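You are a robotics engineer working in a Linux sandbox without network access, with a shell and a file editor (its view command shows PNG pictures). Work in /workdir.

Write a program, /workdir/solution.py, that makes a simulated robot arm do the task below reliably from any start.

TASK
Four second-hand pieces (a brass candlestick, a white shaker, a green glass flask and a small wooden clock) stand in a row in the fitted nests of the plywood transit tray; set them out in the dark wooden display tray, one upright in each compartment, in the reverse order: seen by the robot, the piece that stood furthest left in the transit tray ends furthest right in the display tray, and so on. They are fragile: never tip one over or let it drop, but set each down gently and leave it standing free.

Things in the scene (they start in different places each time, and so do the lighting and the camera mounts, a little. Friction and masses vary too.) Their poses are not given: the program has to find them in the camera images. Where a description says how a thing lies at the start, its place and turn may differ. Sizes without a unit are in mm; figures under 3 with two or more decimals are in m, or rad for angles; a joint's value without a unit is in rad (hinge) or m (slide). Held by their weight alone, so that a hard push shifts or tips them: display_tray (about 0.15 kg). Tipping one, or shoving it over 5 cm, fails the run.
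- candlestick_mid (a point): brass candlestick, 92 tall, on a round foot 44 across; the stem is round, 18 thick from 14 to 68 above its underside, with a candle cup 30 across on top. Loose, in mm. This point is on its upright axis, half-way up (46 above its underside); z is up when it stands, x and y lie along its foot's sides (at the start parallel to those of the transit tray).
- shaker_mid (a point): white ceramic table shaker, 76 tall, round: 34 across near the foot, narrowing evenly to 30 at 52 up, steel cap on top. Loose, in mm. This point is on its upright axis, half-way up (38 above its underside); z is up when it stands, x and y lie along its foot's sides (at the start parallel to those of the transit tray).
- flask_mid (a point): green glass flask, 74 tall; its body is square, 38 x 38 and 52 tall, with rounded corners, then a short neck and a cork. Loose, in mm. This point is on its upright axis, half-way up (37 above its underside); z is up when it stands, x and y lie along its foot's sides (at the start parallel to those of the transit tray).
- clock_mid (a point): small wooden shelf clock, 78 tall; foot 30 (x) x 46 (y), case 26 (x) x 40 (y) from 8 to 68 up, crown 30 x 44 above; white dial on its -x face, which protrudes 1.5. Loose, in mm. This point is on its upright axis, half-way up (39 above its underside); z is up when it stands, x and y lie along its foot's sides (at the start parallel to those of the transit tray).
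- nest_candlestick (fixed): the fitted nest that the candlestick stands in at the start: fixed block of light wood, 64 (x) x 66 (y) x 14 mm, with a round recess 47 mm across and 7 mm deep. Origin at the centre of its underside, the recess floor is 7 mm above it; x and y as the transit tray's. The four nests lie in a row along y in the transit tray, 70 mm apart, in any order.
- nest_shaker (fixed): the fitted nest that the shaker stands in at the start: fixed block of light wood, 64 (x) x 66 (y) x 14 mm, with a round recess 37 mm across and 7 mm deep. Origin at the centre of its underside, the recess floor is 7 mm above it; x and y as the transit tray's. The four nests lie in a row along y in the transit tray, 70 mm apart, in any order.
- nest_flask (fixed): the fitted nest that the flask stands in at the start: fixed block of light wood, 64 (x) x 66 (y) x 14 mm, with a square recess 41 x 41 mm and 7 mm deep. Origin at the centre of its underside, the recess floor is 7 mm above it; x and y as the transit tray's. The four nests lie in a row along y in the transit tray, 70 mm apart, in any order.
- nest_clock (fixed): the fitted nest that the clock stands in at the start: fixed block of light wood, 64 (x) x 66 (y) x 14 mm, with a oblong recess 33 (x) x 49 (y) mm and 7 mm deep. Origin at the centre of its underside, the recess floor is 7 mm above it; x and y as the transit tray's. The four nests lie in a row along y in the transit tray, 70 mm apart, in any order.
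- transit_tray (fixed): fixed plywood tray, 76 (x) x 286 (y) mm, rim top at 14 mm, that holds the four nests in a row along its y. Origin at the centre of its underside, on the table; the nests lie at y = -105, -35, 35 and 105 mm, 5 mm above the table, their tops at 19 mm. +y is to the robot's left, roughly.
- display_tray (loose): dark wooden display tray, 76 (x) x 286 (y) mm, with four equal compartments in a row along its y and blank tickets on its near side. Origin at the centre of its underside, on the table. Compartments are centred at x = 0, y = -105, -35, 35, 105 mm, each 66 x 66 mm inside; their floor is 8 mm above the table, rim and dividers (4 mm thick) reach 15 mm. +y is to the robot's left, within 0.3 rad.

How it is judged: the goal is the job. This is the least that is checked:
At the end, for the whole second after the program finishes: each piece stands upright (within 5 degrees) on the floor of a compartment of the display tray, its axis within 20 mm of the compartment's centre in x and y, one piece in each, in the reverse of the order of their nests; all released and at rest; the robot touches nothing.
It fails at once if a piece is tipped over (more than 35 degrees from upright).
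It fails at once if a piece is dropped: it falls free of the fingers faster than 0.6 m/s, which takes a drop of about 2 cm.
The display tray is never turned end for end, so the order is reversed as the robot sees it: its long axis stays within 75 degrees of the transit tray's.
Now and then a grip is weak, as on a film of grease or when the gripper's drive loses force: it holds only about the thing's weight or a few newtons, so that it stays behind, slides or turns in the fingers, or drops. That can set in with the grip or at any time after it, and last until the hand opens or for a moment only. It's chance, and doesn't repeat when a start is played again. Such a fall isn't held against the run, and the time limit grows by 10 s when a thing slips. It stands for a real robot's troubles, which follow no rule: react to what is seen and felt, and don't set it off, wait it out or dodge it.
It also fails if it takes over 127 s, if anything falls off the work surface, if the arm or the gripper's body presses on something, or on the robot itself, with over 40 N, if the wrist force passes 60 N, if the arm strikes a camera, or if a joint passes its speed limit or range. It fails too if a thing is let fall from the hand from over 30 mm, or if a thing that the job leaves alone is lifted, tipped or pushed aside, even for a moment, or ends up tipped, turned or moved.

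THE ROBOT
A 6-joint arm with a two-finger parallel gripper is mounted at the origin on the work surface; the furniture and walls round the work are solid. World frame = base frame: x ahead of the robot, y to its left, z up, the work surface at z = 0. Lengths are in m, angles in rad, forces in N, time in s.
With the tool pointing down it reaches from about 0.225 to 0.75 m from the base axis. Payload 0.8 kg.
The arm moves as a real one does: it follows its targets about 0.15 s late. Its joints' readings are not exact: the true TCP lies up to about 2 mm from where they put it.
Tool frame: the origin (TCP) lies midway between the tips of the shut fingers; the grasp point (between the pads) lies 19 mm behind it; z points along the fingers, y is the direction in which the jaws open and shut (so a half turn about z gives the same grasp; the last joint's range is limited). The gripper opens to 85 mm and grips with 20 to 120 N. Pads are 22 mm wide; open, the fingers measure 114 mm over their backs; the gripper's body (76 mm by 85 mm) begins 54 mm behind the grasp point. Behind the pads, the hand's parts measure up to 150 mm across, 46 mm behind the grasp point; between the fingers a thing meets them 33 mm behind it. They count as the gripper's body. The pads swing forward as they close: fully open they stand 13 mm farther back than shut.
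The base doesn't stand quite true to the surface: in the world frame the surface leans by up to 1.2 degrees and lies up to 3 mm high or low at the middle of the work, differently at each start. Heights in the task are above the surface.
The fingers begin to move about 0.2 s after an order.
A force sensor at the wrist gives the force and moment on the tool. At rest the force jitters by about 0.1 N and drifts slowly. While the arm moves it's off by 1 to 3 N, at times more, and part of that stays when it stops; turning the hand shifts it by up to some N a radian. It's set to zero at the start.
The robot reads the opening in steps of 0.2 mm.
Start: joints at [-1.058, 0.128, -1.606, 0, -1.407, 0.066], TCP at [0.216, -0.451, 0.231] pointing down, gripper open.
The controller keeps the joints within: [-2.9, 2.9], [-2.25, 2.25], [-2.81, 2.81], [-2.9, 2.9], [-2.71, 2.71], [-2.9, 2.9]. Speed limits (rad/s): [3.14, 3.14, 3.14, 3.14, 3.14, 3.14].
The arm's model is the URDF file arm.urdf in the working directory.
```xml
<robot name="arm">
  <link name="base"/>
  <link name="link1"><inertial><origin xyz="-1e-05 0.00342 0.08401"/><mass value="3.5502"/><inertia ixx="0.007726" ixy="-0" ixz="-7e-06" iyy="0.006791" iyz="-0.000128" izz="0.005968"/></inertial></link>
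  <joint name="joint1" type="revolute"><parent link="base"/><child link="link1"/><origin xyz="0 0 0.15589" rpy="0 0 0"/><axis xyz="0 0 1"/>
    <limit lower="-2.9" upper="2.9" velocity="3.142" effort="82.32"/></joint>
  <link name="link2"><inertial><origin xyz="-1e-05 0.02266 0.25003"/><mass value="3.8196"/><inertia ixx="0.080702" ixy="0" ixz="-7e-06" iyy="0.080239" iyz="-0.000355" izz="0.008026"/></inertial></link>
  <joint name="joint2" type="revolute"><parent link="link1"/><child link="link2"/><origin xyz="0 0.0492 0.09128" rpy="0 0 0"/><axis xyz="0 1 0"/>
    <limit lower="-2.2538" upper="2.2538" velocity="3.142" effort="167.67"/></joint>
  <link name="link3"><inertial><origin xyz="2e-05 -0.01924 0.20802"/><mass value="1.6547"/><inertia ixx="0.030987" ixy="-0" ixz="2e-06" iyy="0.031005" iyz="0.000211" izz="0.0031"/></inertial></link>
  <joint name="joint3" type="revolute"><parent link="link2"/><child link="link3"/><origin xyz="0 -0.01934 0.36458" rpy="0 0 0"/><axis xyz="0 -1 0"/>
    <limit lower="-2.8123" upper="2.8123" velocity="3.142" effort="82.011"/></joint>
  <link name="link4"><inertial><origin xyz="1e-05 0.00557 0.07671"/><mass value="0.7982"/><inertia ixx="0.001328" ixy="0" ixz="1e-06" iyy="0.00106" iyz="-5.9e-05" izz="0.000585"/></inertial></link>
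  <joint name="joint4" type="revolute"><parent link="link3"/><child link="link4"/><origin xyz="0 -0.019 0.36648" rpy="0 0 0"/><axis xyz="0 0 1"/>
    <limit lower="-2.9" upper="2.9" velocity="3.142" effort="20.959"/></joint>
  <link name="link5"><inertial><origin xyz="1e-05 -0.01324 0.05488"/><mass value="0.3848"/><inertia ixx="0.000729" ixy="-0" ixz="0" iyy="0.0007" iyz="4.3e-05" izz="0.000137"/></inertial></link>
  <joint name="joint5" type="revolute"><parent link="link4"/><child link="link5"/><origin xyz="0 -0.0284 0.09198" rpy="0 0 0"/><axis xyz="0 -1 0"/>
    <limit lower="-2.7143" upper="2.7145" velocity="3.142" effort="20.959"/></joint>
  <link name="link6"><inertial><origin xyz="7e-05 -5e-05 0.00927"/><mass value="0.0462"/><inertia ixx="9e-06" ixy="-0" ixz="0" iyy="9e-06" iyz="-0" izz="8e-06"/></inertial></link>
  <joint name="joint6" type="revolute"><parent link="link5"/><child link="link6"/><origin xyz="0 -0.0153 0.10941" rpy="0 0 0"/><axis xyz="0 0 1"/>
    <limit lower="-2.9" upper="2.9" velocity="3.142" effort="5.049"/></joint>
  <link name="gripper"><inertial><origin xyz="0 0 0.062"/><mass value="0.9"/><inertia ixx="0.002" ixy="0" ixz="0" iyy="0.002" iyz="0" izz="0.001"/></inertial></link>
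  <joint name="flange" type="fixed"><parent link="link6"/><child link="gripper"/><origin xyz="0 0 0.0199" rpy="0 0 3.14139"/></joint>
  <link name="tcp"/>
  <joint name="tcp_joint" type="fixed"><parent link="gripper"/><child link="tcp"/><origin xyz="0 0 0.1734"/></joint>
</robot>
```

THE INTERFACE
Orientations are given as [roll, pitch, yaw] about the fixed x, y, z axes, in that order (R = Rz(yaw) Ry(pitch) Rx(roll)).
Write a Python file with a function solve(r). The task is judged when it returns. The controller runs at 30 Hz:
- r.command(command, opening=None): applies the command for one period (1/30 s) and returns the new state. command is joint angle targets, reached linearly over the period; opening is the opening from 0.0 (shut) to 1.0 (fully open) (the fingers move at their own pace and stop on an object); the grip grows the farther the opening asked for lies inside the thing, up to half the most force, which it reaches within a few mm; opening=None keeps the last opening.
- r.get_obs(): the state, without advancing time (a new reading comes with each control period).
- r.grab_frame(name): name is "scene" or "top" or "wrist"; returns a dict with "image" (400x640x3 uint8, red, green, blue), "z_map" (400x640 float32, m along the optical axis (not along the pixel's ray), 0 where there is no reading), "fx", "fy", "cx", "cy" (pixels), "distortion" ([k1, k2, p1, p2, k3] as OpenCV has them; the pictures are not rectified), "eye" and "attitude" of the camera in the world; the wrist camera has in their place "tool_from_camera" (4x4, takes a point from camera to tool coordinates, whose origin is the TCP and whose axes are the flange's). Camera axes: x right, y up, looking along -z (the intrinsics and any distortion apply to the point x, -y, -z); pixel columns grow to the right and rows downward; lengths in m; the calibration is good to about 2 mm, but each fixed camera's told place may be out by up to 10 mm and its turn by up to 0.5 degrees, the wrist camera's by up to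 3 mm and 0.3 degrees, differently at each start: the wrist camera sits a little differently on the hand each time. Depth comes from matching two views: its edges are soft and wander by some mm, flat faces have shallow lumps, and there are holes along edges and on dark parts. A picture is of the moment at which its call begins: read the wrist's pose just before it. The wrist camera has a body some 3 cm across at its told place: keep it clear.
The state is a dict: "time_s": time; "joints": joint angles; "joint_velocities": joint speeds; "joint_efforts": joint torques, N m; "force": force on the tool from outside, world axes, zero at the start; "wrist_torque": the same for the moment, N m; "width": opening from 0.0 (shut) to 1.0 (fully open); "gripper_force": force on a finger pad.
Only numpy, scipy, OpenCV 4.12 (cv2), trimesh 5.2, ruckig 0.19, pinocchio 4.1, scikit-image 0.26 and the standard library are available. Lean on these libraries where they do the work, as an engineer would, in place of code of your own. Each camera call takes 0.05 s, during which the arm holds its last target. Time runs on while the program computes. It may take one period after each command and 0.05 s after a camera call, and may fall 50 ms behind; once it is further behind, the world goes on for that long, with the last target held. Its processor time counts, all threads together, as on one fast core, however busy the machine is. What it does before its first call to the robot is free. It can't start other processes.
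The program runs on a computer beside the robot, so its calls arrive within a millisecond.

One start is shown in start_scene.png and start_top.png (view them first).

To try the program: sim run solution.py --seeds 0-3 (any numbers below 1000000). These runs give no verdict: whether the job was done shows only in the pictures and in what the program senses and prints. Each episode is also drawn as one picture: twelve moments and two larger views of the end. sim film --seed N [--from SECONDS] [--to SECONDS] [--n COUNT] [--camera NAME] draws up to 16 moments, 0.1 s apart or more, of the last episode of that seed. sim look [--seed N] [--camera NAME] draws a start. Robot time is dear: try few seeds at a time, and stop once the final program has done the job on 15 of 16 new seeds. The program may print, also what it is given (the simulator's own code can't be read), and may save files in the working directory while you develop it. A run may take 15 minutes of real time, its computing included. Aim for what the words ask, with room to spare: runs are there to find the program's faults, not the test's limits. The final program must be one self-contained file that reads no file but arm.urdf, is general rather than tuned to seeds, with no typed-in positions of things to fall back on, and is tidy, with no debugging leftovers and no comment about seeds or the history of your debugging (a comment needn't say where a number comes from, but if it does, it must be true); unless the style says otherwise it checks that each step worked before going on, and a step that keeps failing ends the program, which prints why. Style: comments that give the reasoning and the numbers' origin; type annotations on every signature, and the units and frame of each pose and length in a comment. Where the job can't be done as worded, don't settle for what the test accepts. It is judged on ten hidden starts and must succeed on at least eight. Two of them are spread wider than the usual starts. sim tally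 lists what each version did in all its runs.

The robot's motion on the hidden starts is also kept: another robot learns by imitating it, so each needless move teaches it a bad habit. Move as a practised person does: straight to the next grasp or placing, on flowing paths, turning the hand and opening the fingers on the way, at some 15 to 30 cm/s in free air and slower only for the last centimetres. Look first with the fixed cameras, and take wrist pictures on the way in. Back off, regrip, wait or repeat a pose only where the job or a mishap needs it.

View /workdir/start_scene.png

View /workdir/start_top.png

```bash
cd /workdir; ls -la; sim --help; cat arm.urdf | head -50; nproc; python3 -V
```

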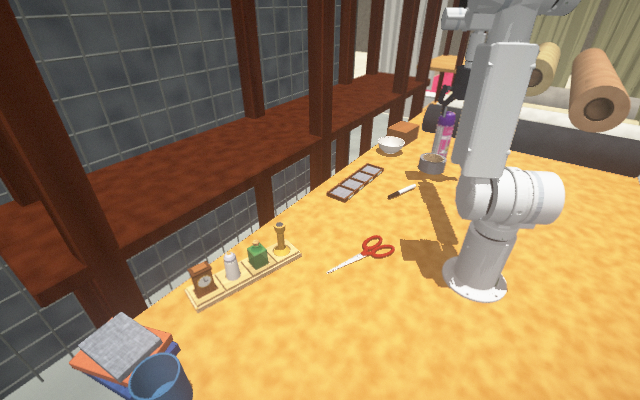

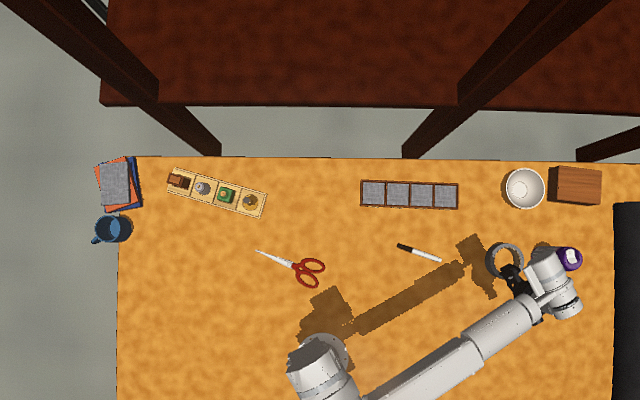

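```text
total 816
drwxr-xr-x  3 agent agent   4096 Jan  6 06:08 .
drwxr-xr-x 23 root  root    4096 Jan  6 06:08 ..
-rw-r--r--  1 agent agent   3029 Jan  1  1970 arm.urdf
drwxr-xr-x  2 agent agent   4096 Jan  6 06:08 pics
-rw-r--r--  1 agent agent 397035 Jan  1  1970 start_scene.png
-rw-r--r--  1 agent agent 417924 Jan  1  1970 start_top.png
usage: sim [-h] {run,look,film,tally} ...

positional arguments:
  {run,look,film,tally}

options:
  -h, --help            show this help message and exit
<robot name="arm">
  <link name="base"/>
  <link name="link1"><inertial><origin xyz="-1e-05 0.00342 0.08401"/><mass value="3.5502"/><inertia ixx="0.007726" ixy="-0" ixz="-7e-06" iyy="0.006791" iyz="-0.000128" izz="0.005968"/></inertial></link>
  <joint name="joint1" type="revolute"><parent link="base"/><child link="link1"/><origin xyz="0 0 0.15589" rpy="0 0 0"/><axis xyz="0 0 1"/>
    <limit lower="-2.9" upper="2.9" velocity="3.142" effort="82.32"/></joint>
  <link name="link2"><inertial><origin xyz="-1e-05 0.02266 0.25003"/><mass value="3.8196"/><inertia ixx="0.080702" ixy="0" ixz="-7e-06" iyy="0.080239" iyz="-0.000355" izz="0.008026"/></inertial></link>
  <joint name="joint2" type="revolute"><parent link="link1"/><child link="link2"/><origin xyz="0 0.0492 0.09128" rpy="0 0 0"/><axis xyz="0 1 0"/>
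    <limit lower="-2.2538" upper="2.2538" velocity="3.142" effort="167.67"/></joint>
  <link name="link3"><inertial><origin xyz="2e-05 -0.01924 0.20802"/><mass value="1.6547"/><inertia ixx="0.030987" ixy="-0" ixz="2e-06" iyy="0.031005" iyz="0.000211" izz="0.0031"/></inertial></link>
  <joint name="joint3" type="revolute"><parent link="link2"/><child link="link3"/><origin xyz="0 -0.01934 0.36458" rpy="0 0 0"/><axis xyz="0 -1 0"/>
    <limit lower="-2.8123" upper="2.8123" velocity="3.142" effort="82.011"/></joint>
  <link name="link4"><inertial><origin xyz="1e-05 0.00557 0.07671"/><mass value="0.7982"/><inertia ixx="0.001328" ixy="0" ixz="1e-06" iyy="0.00106" iyz="-5.9e-05" izz="0.000585"/></inertial></link>
  <joint name="joint4" type="revolute"><parent link="link3"/><child link="link4"/><origin xyz="0 -0.019 0.36648" rpy="0 0 0"/><axis xyz="0 0 1"/>
    <limit lower="-2.9" upper="2.9" velocity="3.142" effort="20.959"/></joint>
  <link name="link5"><inertial><origin xyz="1e-05 -0.01324 0.05488"/><mass value="0.3848"/><inertia ixx="0.000729" ixy="-0" ixz="0" iyy="0.0007" iyz="4.3e-05" izz="0.000137"/></inertial></link>
  <joint name="joint5" type="revolute"><parent link="link4"/><child link="link5"/><origin xyz="0 -0.0284 0.09198" rpy="0 0 0"/><axis xyz="0 -1 0"/>
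    <limit lower="-2.7143" upper="2.7145" velocity="3.142" effort="20.959"/></joint>
  <link name="link6"><inertial><origin xyz="7e-05 -5e-05 0.00927"/><mass value="0.0462"/><inertia ixx="9e-06" ixy="-0" ixz="0" iyy="9e-06" iyz="-0" izz="8e-06"/></inertial></link>
  <joint name="joint6" type="revolute"><parent link="link5"/><child link="link6"/><origin xyz="0 -0.0153 0.10941" rpy="0 0 0"/><axis xyz="0 0 1"/>
    <limit lower="-2.9" upper="2.9" velocity="3.142" effort="5.049"/></joint>
  <link name="gripper"><inertial><origin xyz="0 0 0.062"/><mass value="0.9"/><inertia ixx="0.002" ixy="0" ixz="0" iyy="0.002" iyz="0" izz="0.001"/></inertial></link>
  <joint name="flange" type="fixed"><parent link="link6"/><child link="gripper"/><origin xyz="0 0 0.0199" rpy="0 0 3.14139"/></joint>
  <link name="tcp"/>
  <joint name="tcp_joint" type="fixed"><parent link="gripper"/><child link="tcp"/><origin xyz="0 0 0.1734"/></joint>
</robot>4
Python 3.13.15
```

```bash
cd /workdir; for c in run look film tally; do sim $c --help; done; ls pics; for s in 1 2 3 4 5 6; do sim look --seed $s; done; ls pics
```

```text
usage: sim run [-h] [--seeds SEEDS] [--film] program

positional arguments:
  program

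options:
  -h, --help     show this help message and exit
  --seeds SEEDS
  --film
usage: sim look [-h] [--seed SEED] [--camera CAMERA]

options:
  -h, --help       show this help message and exit
  --seed SEED
  --camera CAMERA
usage: sim film [-h] [--seed SEED] [--from START] [--to STOP] [--n N]
                [--camera CAMERA]

options:
  -h, --help       show this help message and exit
  --seed SEED
  --from START
  --to STOP
  --n N
  --camera CAMERA
usage: sim tally [-h] [program]

positional arguments:
  program

options:
  -h, --help  show this help message and exit
picture: /workdir/pics/look_1.png
picture: /workdir/pics/look_2.png
picture: /workdir/pics/look_3.png
picture: /workdir/pics/look_4.png
picture: /workdir/pics/look_5.png
picture: /workdir/pics/look_6.png
look_1.png
look_2.png
look_3.png
look_4.png
look_5.png
look_6.png
```

```bash
cd /workdir; python3 -c "
import cv2,numpy as np
im=[cv2.imread(f'pics/look_{i}.png') for i in range(1,7)]
print(im[0].shape)
cv2.imwrite('m.png',np.vstack([np.hstack(im[i:i+2]) for i in (0,2,4)]))"
```

View /workdir/m.png

```text
(400, 640, 3)
```

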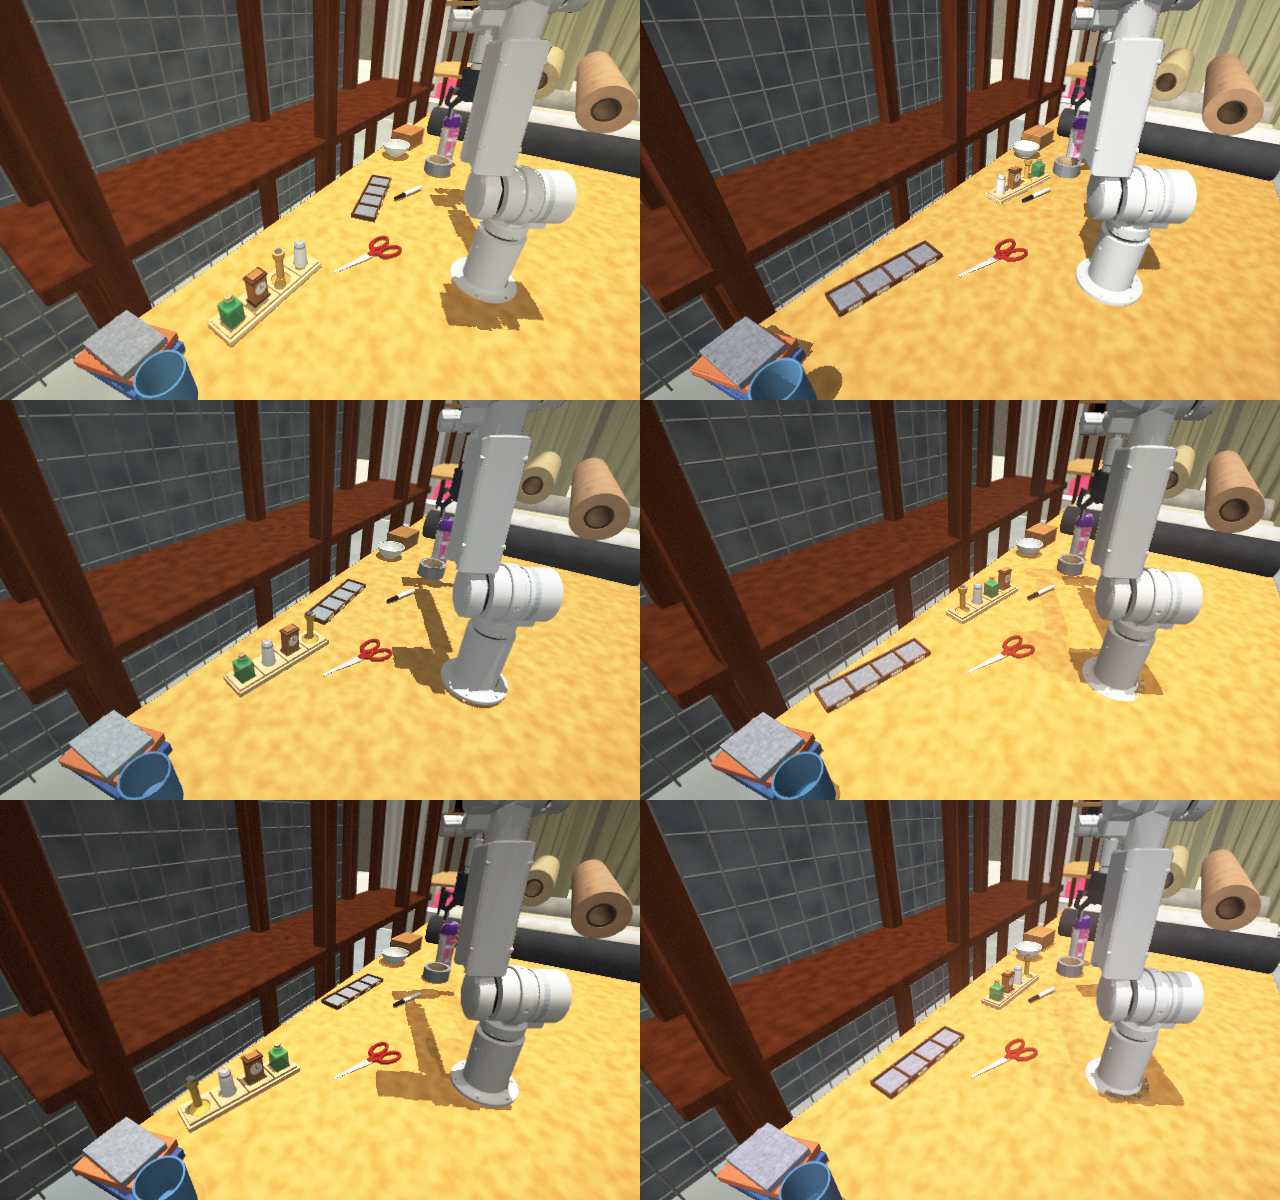

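```bash
cd /workdir; mkdir -p d; cat > dump.py <<'E'
import pickle,time,os
def solve(r):
    o=r.get_obs()
    f={n:r.grab_frame(n) for n in("top","scene","wrist")}
    i=len(os.listdir('/workdir/d'))
    import hashlib
    h=hashlib.md5(f['top']['eye'].__repr__().encode()).hexdigest()[:6]
    pickle.dump((o,f),open(f'/workdir/d/s_{h}.pkl','wb'))
    print(h,o)
    for n in f: print(n,{k:v for k,v in f[n].items() if k not in('image','z_map')})
E
sim run dump.py --seeds 0-5; ls d
```

```text
seed 0: ran (1.45 s)
  peaks (forces smoothed over 0.04 s; joint_speed as a share of its limit): {'wrist_N': 0.02, 'joint_speed': 0.0}
  printed:
    342ba1 {'time_s': 0.0, 'joints': array([-1.05829531e+00,  1.28613813e-01, -1.60642520e+00,  1.48340265e-04,
           -1.40699649e+00,  6.58948293e-02]), 'joint_velocities': array([ 8.29197421e-04, -2.70808978e-05, -1.59012203e-03, -7.53445365e-04,
            5.12992267e-04,  8.80709447e-05]), 'joint_efforts': array([-7.10022386e-02, -1.53862047e+01,  1.39384342e+01, -5.75935439e-01,
            7.08230017e-03,  1.52697473e-02]), 'force': array([0., 0., 0.]), 'wrist_torque': array([-4.98277499e-05, -7.01092360e-04,  4.24098060e-04]), 'gripper_force': 0.0, 'width': 0.9989929742388759}
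    top {'fx': 494.49546548195, 'fy': 494.49546548195, 'cx': 317.6669199523764, 'cy': 193.4474617287369, 'distortion': array([-0.14281163,  0.        ,  0.        ,  0.        ,  0.        ]), 'eye': array([0.34227818, 0.00543125, 1.4326393 ]), 'attitude': array([ 0.08966375,  0.00974141, -1.57097141])}
    scene {'fx': 311.7132553187379, 'fy': 311.7132553187379, 'cx': 320.49869039033285, 'cy': 201.42200031852815, 'distortion': array([-0.01577401,  0.        ,  0.        ,  0.        ,  0.        ]), 'eye': array([-0.00723992,  0.64108468,  0.56807165]), 'attitude': array([ 1.00101721,  0.02732482, -2.57268082])}
    wrist {'fx': 286.5128377401362, 'fy': 286.5128377401362, 'cx': 314.6372192177737, 'cy': 203.34778554446694, 'distortion': array([-0.01429709,  0.        ,  0.        ,  0.        ,  0.        ]), 'tool_from_camera': array([[ 9.86142740e-04,  9.65850627e-01,  2.59097653e-01,
             6.72962270e-02],
           [ 9.99999466e-01, -1.03249666e-03,  4.28229799e-05,
             1.40659830e-02],
           [ 3.08878063e-04,  2.59097472e-01, -9.65851130e-01,
            -1.41766042e-01],
           [ 0.00000000e+00,  0.00000000e+00,  0.00000000e+00,
             1.00000000e+00]])}
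seed 1: ran (1.45 s)
  peaks (forces smoothed over 0.04 s; joint_speed as a share of its limit): {'wrist_N': 0.04, 'joint_speed': 0.0}
  printed:
    32cda8 {'time_s': 0.0, 'joints': array([-1.05831399e+00,  1.28617233e-01, -1.60642993e+00,  1.30802888e-04,
           -1.40699416e+00,  6.59010875e-02]), 'joint_velocities': array([ 9.49294687e-05,  5.33176721e-04, -8.49952847e-04,  1.53378293e-04,
            2.74131595e-03,  1.45621345e-03]), 'joint_efforts': array([  0.25934134, -15.48385755,  13.94575672,  -0.53068575,
             0.0454339 ,   0.03550384]), 'force': array([0., 0., 0.]), 'wrist_torque': array([0.00812606, 0.00541706, 0.00306199]), 'gripper_force': 0.0, 'width': 0.9989929742388759}
    top {'fx': 494.49546548195, 'fy': 494.49546548195, 'cx': 317.6669199523764, 'cy': 193.4474617287369, 'distortion': array([-0.14281163,  0.        ,  0.        ,  0.        ,  0.        ]), 'eye': array([0.36017464, 0.01375627, 1.42374372]), 'attitude': array([ 0.05022374, -0.00371804, -1.58988044])}
    scene {'fx': 311.7132553187379, 'fy': 311.7132553187379, 'cx': 320.49869039033285, 'cy': 201.42200031852815, 'distortion': array([-0.01577401,  0.        ,  0.        ,  0.        ,  0.        ]), 'eye': array([0.01973973, 0.66753359, 0.56332295]), 'attitude': array([ 0.99921886, -0.00843139, -2.52156911])}
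    wrist {'fx': 286.5128377401362, 'fy': 286.5128377401362, 'cx': 314.6372192177737, 'cy': 203.34778554446694, 'distortion': array([-0.01429709,  0.        ,  0.        ,  0.        ,  0.        ]), 'tool_from_camera': array([[ 9.86142740e-04,  9.65850627e-01,  2.59097653e-01,
             6.72964505e-02],
           [ 9.99999466e-01, -1.03249666e-03,  4.28229799e-05,
             1.40635353e-02],
           [ 3.08878063e-04,  2.59097472e-01, -9.65851130e-01,
            -1.41763780e-01],
           [ 0.00000000e+00,  0.00000000e+00,  0.00000000e+00,
             1.00000000e+00]])}
seed 2: ran (1.45 s)
  peaks (forces smoothed over 0.04 s; joint_speed as a share of its limit): {'wrist_N': 0.01, 'joint_speed': 0.0}
  printed:
    419b6a {'time_s': 0.0, 'joints': array([-1.05828494e+00,  1.28616008e-01, -1.60642840e+00,  1.51751620e-04,
           -1.40699852e+00,  6.59030306e-02]), 'joint_velocities': array([-0.00053374, -0.00058649,  0.00107494,  0.0004892 ,  0.0004432 ,
           -0.00130519]), 'joint_efforts': array([-1.45931491e-01, -1.54604636e+01,  1.39382546e+01, -5.85974338e-01,
            1.27492726e-02, -2.74162343e-02]), 'force': array([0., 0., 0.]), 'wrist_torque': array([-0.00012474,  0.00118054,  0.00089024]), 'gripper_force': 0.0, 'width': 0.9989929742388759}
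    top {'fx': 494.49546548195, 'fy': 494.49546548195, 'cx': 317.6669199523764, 'cy': 193.4474617287369, 'distortion': array([-0.14281163,  0.        ,  0.        ,  0.        ,  0.        ]), 'eye': array([ 0.32126998, -0.01742868,  1.45429869]), 'attitude': array([ 0.09219865,  0.02041983, -1.60074919])}
    scene {'fx': 311.7132553187379, 'fy': 311.7132553187379, 'cx': 320.49869039033285, 'cy': 201.42200031852815, 'distortion': array([-0.01577401,  0.        ,  0.        ,  0.        ,  0.        ]), 'eye': array([-0.01537618,  0.64243792,  0.5694117 ]), 'attitude': array([ 0.99288784,  0.01045807, -2.53552727])}
    wrist {'fx': 286.5128377401362, 'fy': 286.5128377401362, 'cx': 314.6372192177737, 'cy': 203.34778554446694, 'distortion': array([-0.01429709,  0.        ,  0.        ,  0.        ,  0.        ]), 'tool_from_camera': array([[ 9.86142740e-04,  9.65850627e-01,  2.59097653e-01,
             6.72986617e-02],
           [ 9.99999466e-01, -1.03249666e-03,  4.28229799e-05,
             1.40538900e-02],
           [ 3.08878063e-04,  2.59097472e-01, -9.65851130e-01,
            -1.41757915e-01],
           [ 0.00000000e+00,  0.00000000e+00,  0.00000000e+00,
             1.00000000e+00]])}
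seed 3: ran (1.45 s)
  peaks (forces smoothed over 0.04 s; joint_speed as a share of its limit): {'wrist_N': 0.01, 'joint_speed': 0.0}
  printed:
    a147fa {'time_s': 0.0, 'joints': array([-1.05827940e+00,  1.28622470e-01, -1.60731078e+00,  1.58670326e-04,
           -1.40698405e+00,  6.58997966e-02]), 'joint_velocities': array([-0.00081952,  0.00027635,  0.00030138,  0.00055512, -0.00126772,
           -0.0009882 ]), 'joint_efforts': array([-3.00083312e-01, -1.57947124e+01,  1.26860482e+01, -5.61721068e-01,
           -7.44377067e-05, -5.41504698e-03]), 'force': array([0., 0., 0.]), 'wrist_torque': array([-0.0063972 ,  0.00100198,  0.00487674]), 'gripper_force': 0.0, 'width': 0.9989929742388759}
    top {'fx': 494.49546548195, 'fy': 494.49546548195, 'cx': 317.6669199523764, 'cy': 193.4474617287369, 'distortion': array([-0.14281163,  0.        ,  0.        ,  0.        ,  0.        ]), 'eye': array([ 0.31244155, -0.00574974,  1.44466608]), 'attitude': array([ 0.09376188,  0.00696078, -1.58305567])}
    scene {'fx': 311.7132553187379, 'fy': 311.7132553187379, 'cx': 320.49869039033285, 'cy': 201.42200031852815, 'distortion': array([-0.01577401,  0.        ,  0.        ,  0.        ,  0.        ]), 'eye': array([-0.01370175,  0.65962927,  0.55954267]), 'attitude': array([ 1.01825237e+00, -3.73689728e-04, -2.51833113e+00])}
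    wrist {'fx': 286.5128377401362, 'fy': 286.5128377401362, 'cx': 314.6372192177737, 'cy': 203.34778554446694, 'distortion': array([-0.01429709,  0.        ,  0.        ,  0.        ,  0.        ]), 'tool_from_camera': array([[ 9.86142740e-04,  9.65850627e-01,  2.59097653e-01,
             6.72977725e-02],
           [ 9.99999466e-01, -1.03249666e-03,  4.28229799e-05,
             1.40620752e-02],
           [ 3.08878063e-04,  2.59097472e-01, -9.65851130e-01,
            -1.41765069e-01],
           [ 0.00000000e+00,  0.00000000e+00,  0.00000000e+00,
             1.00000000e+00]])}
seed 4: ran (1.45 s)
  peaks (forces smoothed over 0.04 s; joint_speed as a share of its limit): {'wrist_N': 0.02, 'joint_speed': 0.0}
  printed:
    661d85 {'time_s': 0.0, 'joints': array([-1.05831112e+00,  1.28618667e-01, -1.60731159e+00,  1.36298855e-04,
           -1.40699160e+00,  6.58995799e-02]), 'joint_velocities': array([-1.77809195e-04,  2.54005254e-04, -1.94570364e-04, -5.79107820e-04,
           -7.39915616e-04, -1.67804572e-05]), 'joint_efforts': array([  0.20960799, -15.62690172,  12.71773065,  -0.52739599,
            -0.03879213,  -0.02079661]), 'force': array([0., 0., 0.]), 'wrist_torque': array([ 0.00113481, -0.00212248,  0.00993215]), 'gripper_force': 0.0, 'width': 0.9989929742388759}
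    top {'fx': 494.49546548195, 'fy': 494.49546548195, 'cx': 317.6669199523764, 'cy': 193.4474617287369, 'distortion': array([-0.14281163,  0.        ,  0.        ,  0.        ,  0.        ]), 'eye': array([0.35628686, 0.01482941, 1.42118663]), 'attitude': array([ 0.0805791 , -0.00872679, -1.60621139])}
    scene {'fx': 311.7132553187379, 'fy': 311.7132553187379, 'cx': 320.49869039033285, 'cy': 201.42200031852815, 'distortion': array([-0.01577401,  0.        ,  0.        ,  0.        ,  0.        ]), 'eye': array([0.01042502, 0.67453509, 0.58802147]), 'attitude': array([ 0.99300894, -0.02062821, -2.53697135])}
    wrist {'fx': 286.5128377401362, 'fy': 286.5128377401362, 'cx': 314.6372192177737, 'cy': 203.34778554446694, 'distortion': array([-0.01429709,  0.        ,  0.        ,  0.        ,  0.        ]), 'tool_from_camera': array([[ 9.86142740e-04,  9.65850627e-01,  2.59097653e-01,
             6.72953737e-02],
           [ 9.99999466e-01, -1.03249666e-03,  4.28229799e-05,
             1.40658703e-02],
           [ 3.08878063e-04,  2.59097472e-01, -9.65851130e-01,
            -1.41764024e-01],
           [ 0.00000000e+00,  0.00000000e+00,  0.00000000e+00,
             1.00000000e+00]])}
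seed 5: ran (1.45 s)
  peaks (forces smoothed over 0.04 s; joint_speed as a share of its limit): {'wrist_N': 0.02, 'joint_speed': 0.0}
  printed:
    392ba1 {'time_s': 0.0, 'joints': array([-1.05828800e+00,  1.28611178e-01, -1.60642824e+00,  1.46845703e-04,
           -1.40699769e+00,  6.58965301e-02]), 'joint_velocities': array([ 3.97950910e-04,  1.06643070e-03, -5.20041911e-04, -1.39534937e-03,
           -6.59143848e-04,  7.34055704e-05]), 'joint_efforts': array([ -0.13436933, -15.4691733 ,  13.9098371 ,  -0.55034068,
            -0.02361552,   0.0177627 ]), 'force': array([0., 0., 0.]), 'wrist_torque': array([-0.00955861, -0.00336187, -0.00081548]), 'gripper_force': 0.0, 'width': 0.9989929742388759}
    top {'fx': 494.49546548195, 'fy': 494.49546548195, 'cx': 317.6669199523764, 'cy': 193.4474617287369, 'distortion': array([-0.14281163,  0.        ,  0.        ,  0.        ,  0.        ]), 'eye': array([ 0.31583593, -0.01559739,  1.44726939]), 'attitude': array([ 0.09792   ,  0.01524803, -1.59333024])}
    scene {'fx': 311.7132553187379, 'fy': 311.7132553187379, 'cx': 320.49869039033285, 'cy': 201.42200031852815, 'distortion': array([-0.01577401,  0.        ,  0.        ,  0.        ,  0.        ]), 'eye': array([0.00158245, 0.66788302, 0.56850625]), 'attitude': array([ 1.03175363,  0.01794218, -2.52101719])}
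    wrist {'fx': 286.5128377401362, 'fy': 286.5128377401362, 'cx': 314.6372192177737, 'cy': 203.34778554446694, 'distortion': array([-0.01429709,  0.        ,  0.        ,  0.        ,  0.        ]), 'tool_from_camera': array([[ 9.86142740e-04,  9.65850627e-01,  2.59097653e-01,
             6.72987835e-02],
           [ 9.99999466e-01, -1.03249666e-03,  4.28229799e-05,
             1.40551927e-02],
           [ 3.08878063e-04,  2.59097472e-01, -9.65851130e-01,
            -1.41759625e-01],
           [ 0.00000000e+00,  0.00000000e+00,  0.00000000e+00,
             1.00000000e+00]])}
6 run
s_32cda8.pkl
s_342ba1.pkl
s_392ba1.pkl
s_419b6a.pkl
s_661d85.pkl
s_a147fa.pkl
```

```bash
cd /workdir; cat > util.py <<'E'
import pickle,numpy as np,cv2
from scipy.spatial.transform import Rotation as Ro
H=['342ba1','32cda8','419b6a','a147fa','661d85','392ba1']
def load(i): return pickle.load(open(f'd/s_{H[i]}.pkl','rb'))
def cloud(f,T=None):
    K=np.array([[f['fx'],0,f['cx']],[0,f['fy'],f['cy']],[0,0,1]])
    u,v=np.meshgrid(np.arange(640.),np.arange(400.))
    n=cv2.undistortPoints(np.stack([u,v],-1).reshape(-1,1,2),K,f['distortion']).reshape(400,640,2)
    z=f['z_map'];P=np.stack([n[...,0]*z,-n[...,1]*z,-z],-1)
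    if T is None: R=Ro.from_euler('xyz',f['attitude']).as_matrix();t=f['eye']
    else: R=T[:3,:3];t=T[:3,3]
    P=P@R.T+t;P[z==0]=np.nan
    return P
def hm(z,lo,hi):
    c=cv2.applyColorMap(np.clip((np.nan_to_num(z)-lo)/(hi-lo)*255,0,255).astype('u1'),cv2.COLORMAP_TURBO);c[np.isnan(z)]=0;return c
E
python3 -c "
from util import *
rows=[]
for i in (0,2):
  o,f=load(i)
  P=cloud(f['top']);S=cloud(f['scene'])
  a=f['top']['image'][130:290,100:600,::-1];b=hm(P[130:290,100:600,2],-.02,.1)
  rows+=[cv2.resize(x,None,fx=2.56,fy=2.56,interpolation=0) for x in (a,b)]
cv2.imwrite('m.png',np.vstack(rows))
o,f=load(2)
cv2.imwrite('m2.png',np.vstack([np.hstack([f['wrist']['image'][...,::-1],hm(np.where(f['wrist']['z_map']>0,f['wrist']['z_map'],np.nan),0,.5)]),np.hstack([hm(S[...,2],-.02,.1),hm(P[...,2],-.02,.6)])]))
for z0 in (.12,.2,.3,.5,.7):
  for Q in (P,S):
    m=(Q[...,2]>z0)&(Q[...,2]<z0+.1)&(Q[...,0]>.45)&(abs(Q[...,1])<.45)
    if m.sum(): print(z0,np.percentile(Q[m][:,0],[0,1,10]))
"
```

View /workdir/m.png

View /workdir/m2.png

```text
0.12 [0.72314117 0.72450827 0.72618205]
0.12 [0.71131377 0.71485781 0.77652074]
0.2 [0.72442836 0.72478471 0.72674297]
0.2 [0.71012998 0.7148571  0.77028911]
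0.3 [0.72216583 0.72378831 0.72592838]
0.3 [0.71257922 0.7167528  0.77279555]
0.5 [0.72108795 0.72190325 0.72329642]
0.5 [0.71132644 0.71503932 1.11443844]
```

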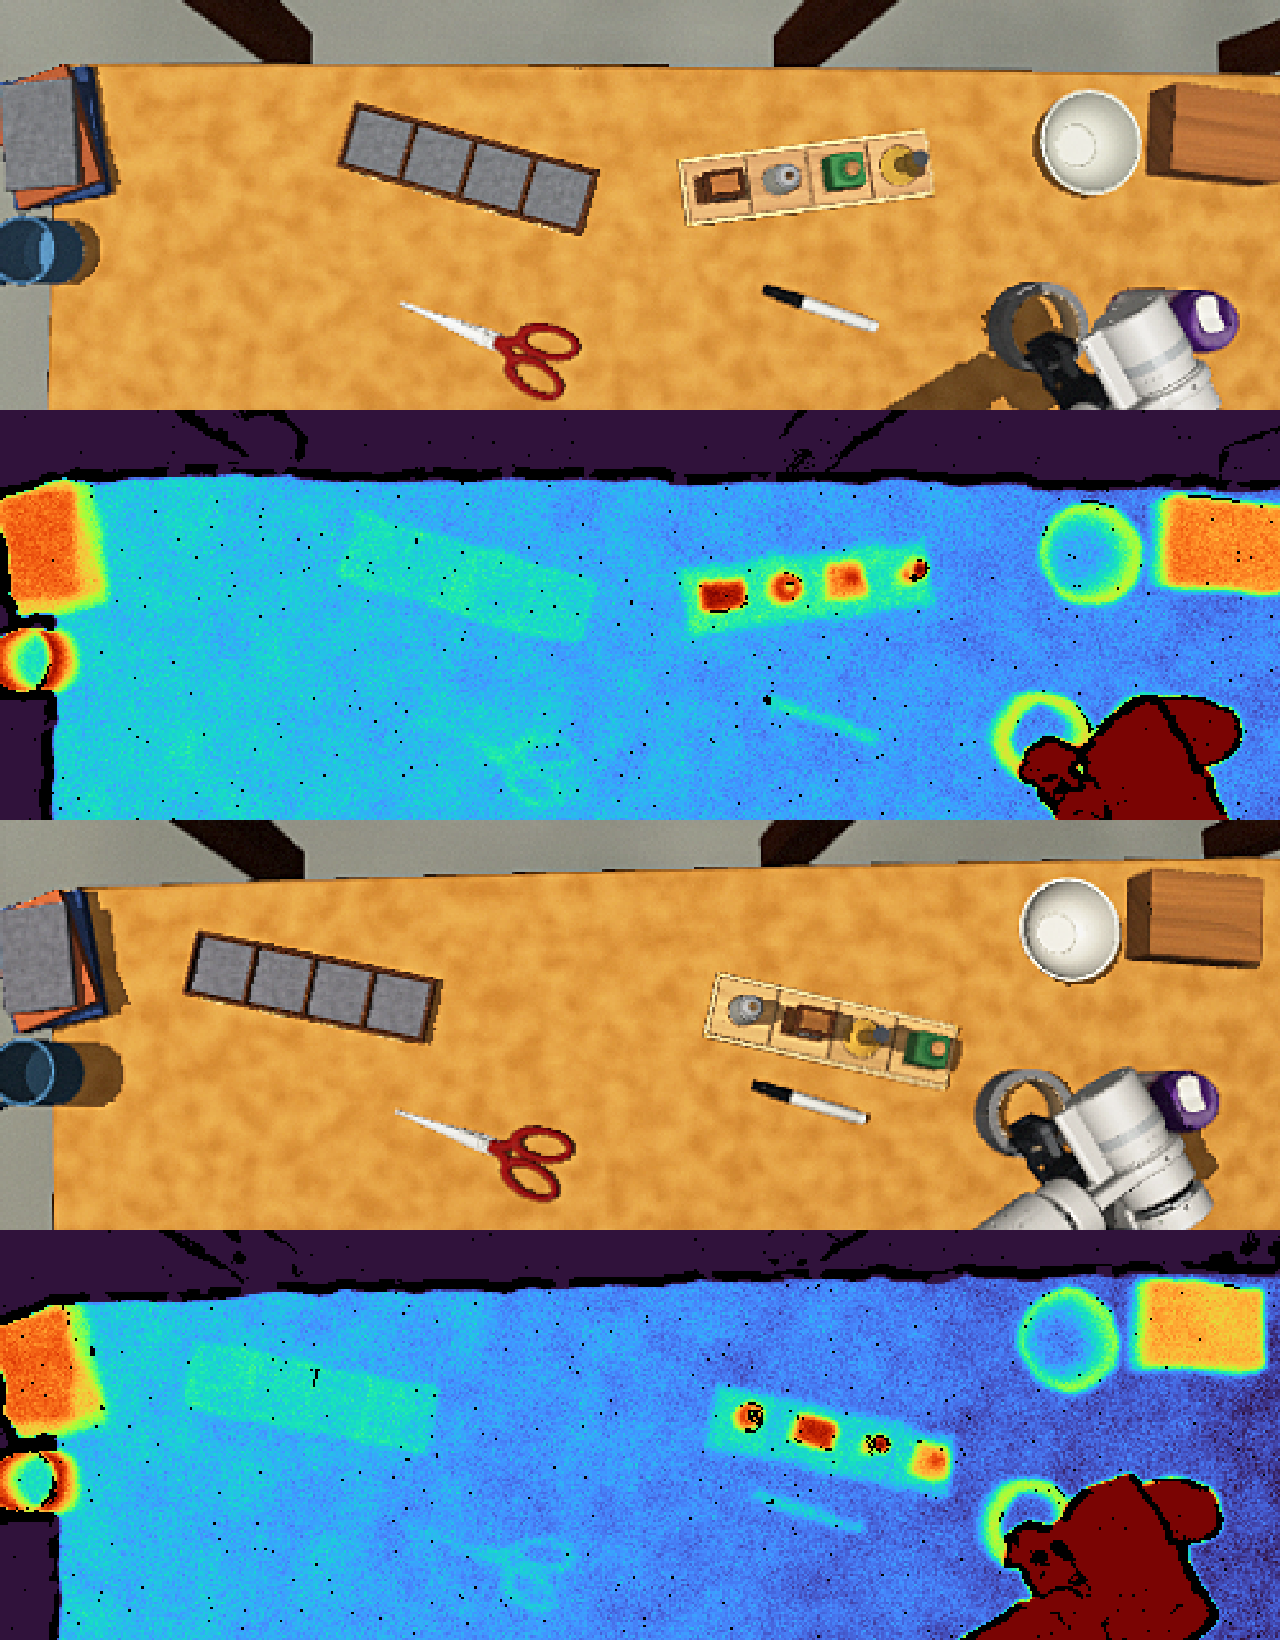

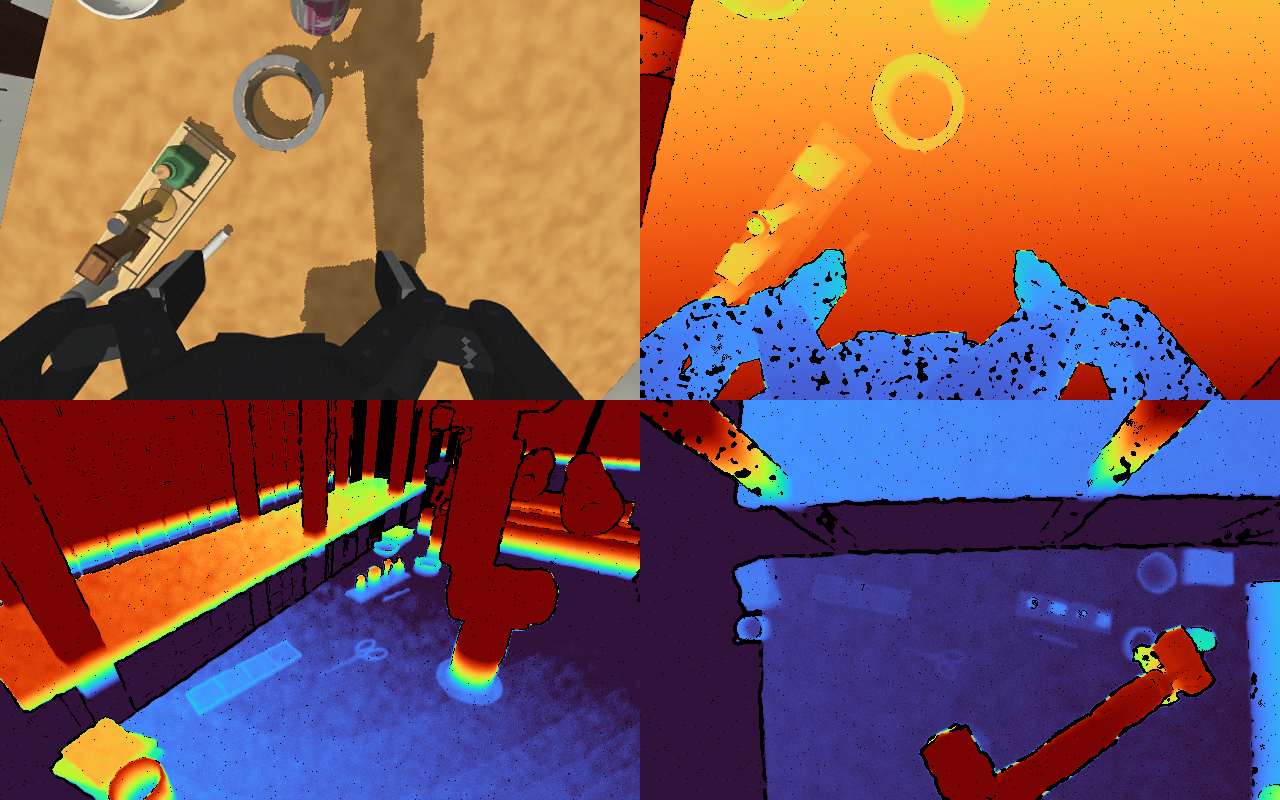

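```bash
cd /workdir; cat > c.py <<'E'
from util import *
import time
def plane(P):
    m=np.ones(len(P),bool);A=np.c_[P[:,:2],np.ones(len(P))]
    m=abs(P[:,2]-np.median(P[:,2]))<.025
    for tol in(.012,.006,.004,.004):
        c=np.linalg.lstsq(A[m],P[m,2],rcond=None)[0];m=abs(A@c-P[:,2])<tol
    return c
rows=[]
for i in range(6):
    o,f=load(i);P=cloud(f['top']);rad=np.hypot(P[...,0],P[...,1])
    m=(rad<.75)&(P[...,0]>.15)&(abs(P[...,2])<.05)
    c=plane(P[m]);print(c)
    h=P[...,2]-P[...,0]*c[0]-P[...,1]*c[1]-c[2]
    hs=cv2.blur(np.nan_to_num(h),(3,3))
    rows.append(np.hstack([f['top']['image'][130:290,80:600,::-1],hm(hs[130:290,80:600],-.005,.025)]))
cv2.imwrite('m.png',cv2.resize(np.vstack(rows),None,fx=1.4,fy=1.4))
im=[load(i)[1]['wrist']['image'][230:350,160:440,::-1] for i in range(6)]
cv2.imwrite('m2.png',cv2.resize(np.vstack([np.hstack(im[i:i+2]) for i in (0,2,4)]),None,fx=2.5,fy=2.5,interpolation=0))
for i in range(6):
    f=load(i)[1]['wrist'];Q=cloud(f,f['tool_from_camera']).reshape(-1,3);Q=Q[np.isfinite(Q[:,0])]
    Q=Q[Q[:,2]<.02]
    a=Q[(Q[:,2]>-.045)&(Q[:,1]>0)];b=Q[(Q[:,2]>-.045)&(Q[:,1]<0)]
    print(np.percentile(a,[5,50,95],axis=0).T.round(4).tolist(),np.percentile(b,[5,50,95],axis=0).T.round(4).tolist())
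import matplotlib
E
python3 c.py
```

View /workdir/m.png

View /workdir/m2.png

```text
[-0.00160437  0.01124684  0.00885328]
[-0.01936378  0.00531638  0.0013155 ]
[0.00670798 0.01674918 0.00077513]
[ 0.01661883 -0.00011067 -0.00568615]
[-0.01651053 -0.00271061  0.00112493]
[ 0.00032002  0.01676554 -0.00857226]
[[-0.0145, 0.007, 0.0114], [0.0446, 0.0464, 0.0665], [-0.0437, -0.0319, -0.0111]] [[-0.0137, 0.0032, 0.0111], [-0.0599, -0.0408, -0.04], [-0.044, -0.0325, -0.0139]]
[[-0.0126, 0.0074, 0.0118], [0.0416, 0.0434, 0.0657], [-0.0435, -0.0318, -0.0045]] [[-0.0125, 0.0038, 0.0115], [-0.065, -0.044, -0.0432], [-0.044, -0.0325, -0.0133]]
[[-0.0137, 0.0062, 0.0109], [0.0438, 0.0452, 0.0671], [-0.0436, -0.0317, -0.0134]] [[-0.0149, 0.0033, 0.0108], [-0.0617, -0.0413, -0.0406], [-0.044, -0.0323, -0.013]]
[[-0.0115, 0.0089, 0.0133], [0.0436, 0.0458, 0.066], [-0.0438, -0.0329, -0.0113]] [[-0.0095, 0.0052, 0.0131], [-0.0544, -0.0415, -0.0408], [-0.044, -0.0328, -0.0149]]
[[-0.0079, 0.0095, 0.0137], [0.0436, 0.0449, 0.0665], [-0.0435, -0.0303, -0.0113]] [[-0.0086, 0.0061, 0.0133], [-0.0607, -0.0417, -0.041], [-0.0436, -0.0316, -0.0124]]
[[-0.0087, 0.0105, 0.0149], [0.0443, 0.0462, 0.0708], [-0.0436, -0.0312, -0.0099]] [[-0.0098, 0.0074, 0.015], [-0.0647, -0.0412, -0.0403], [-0.0435, -0.0308, -0.0125]]
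Traceback (most recent call last):
  File "/workdir/c.py", line 25, in <module>
    import matplotlib
ModuleNotFoundError: No module named 'matplotlib'
```

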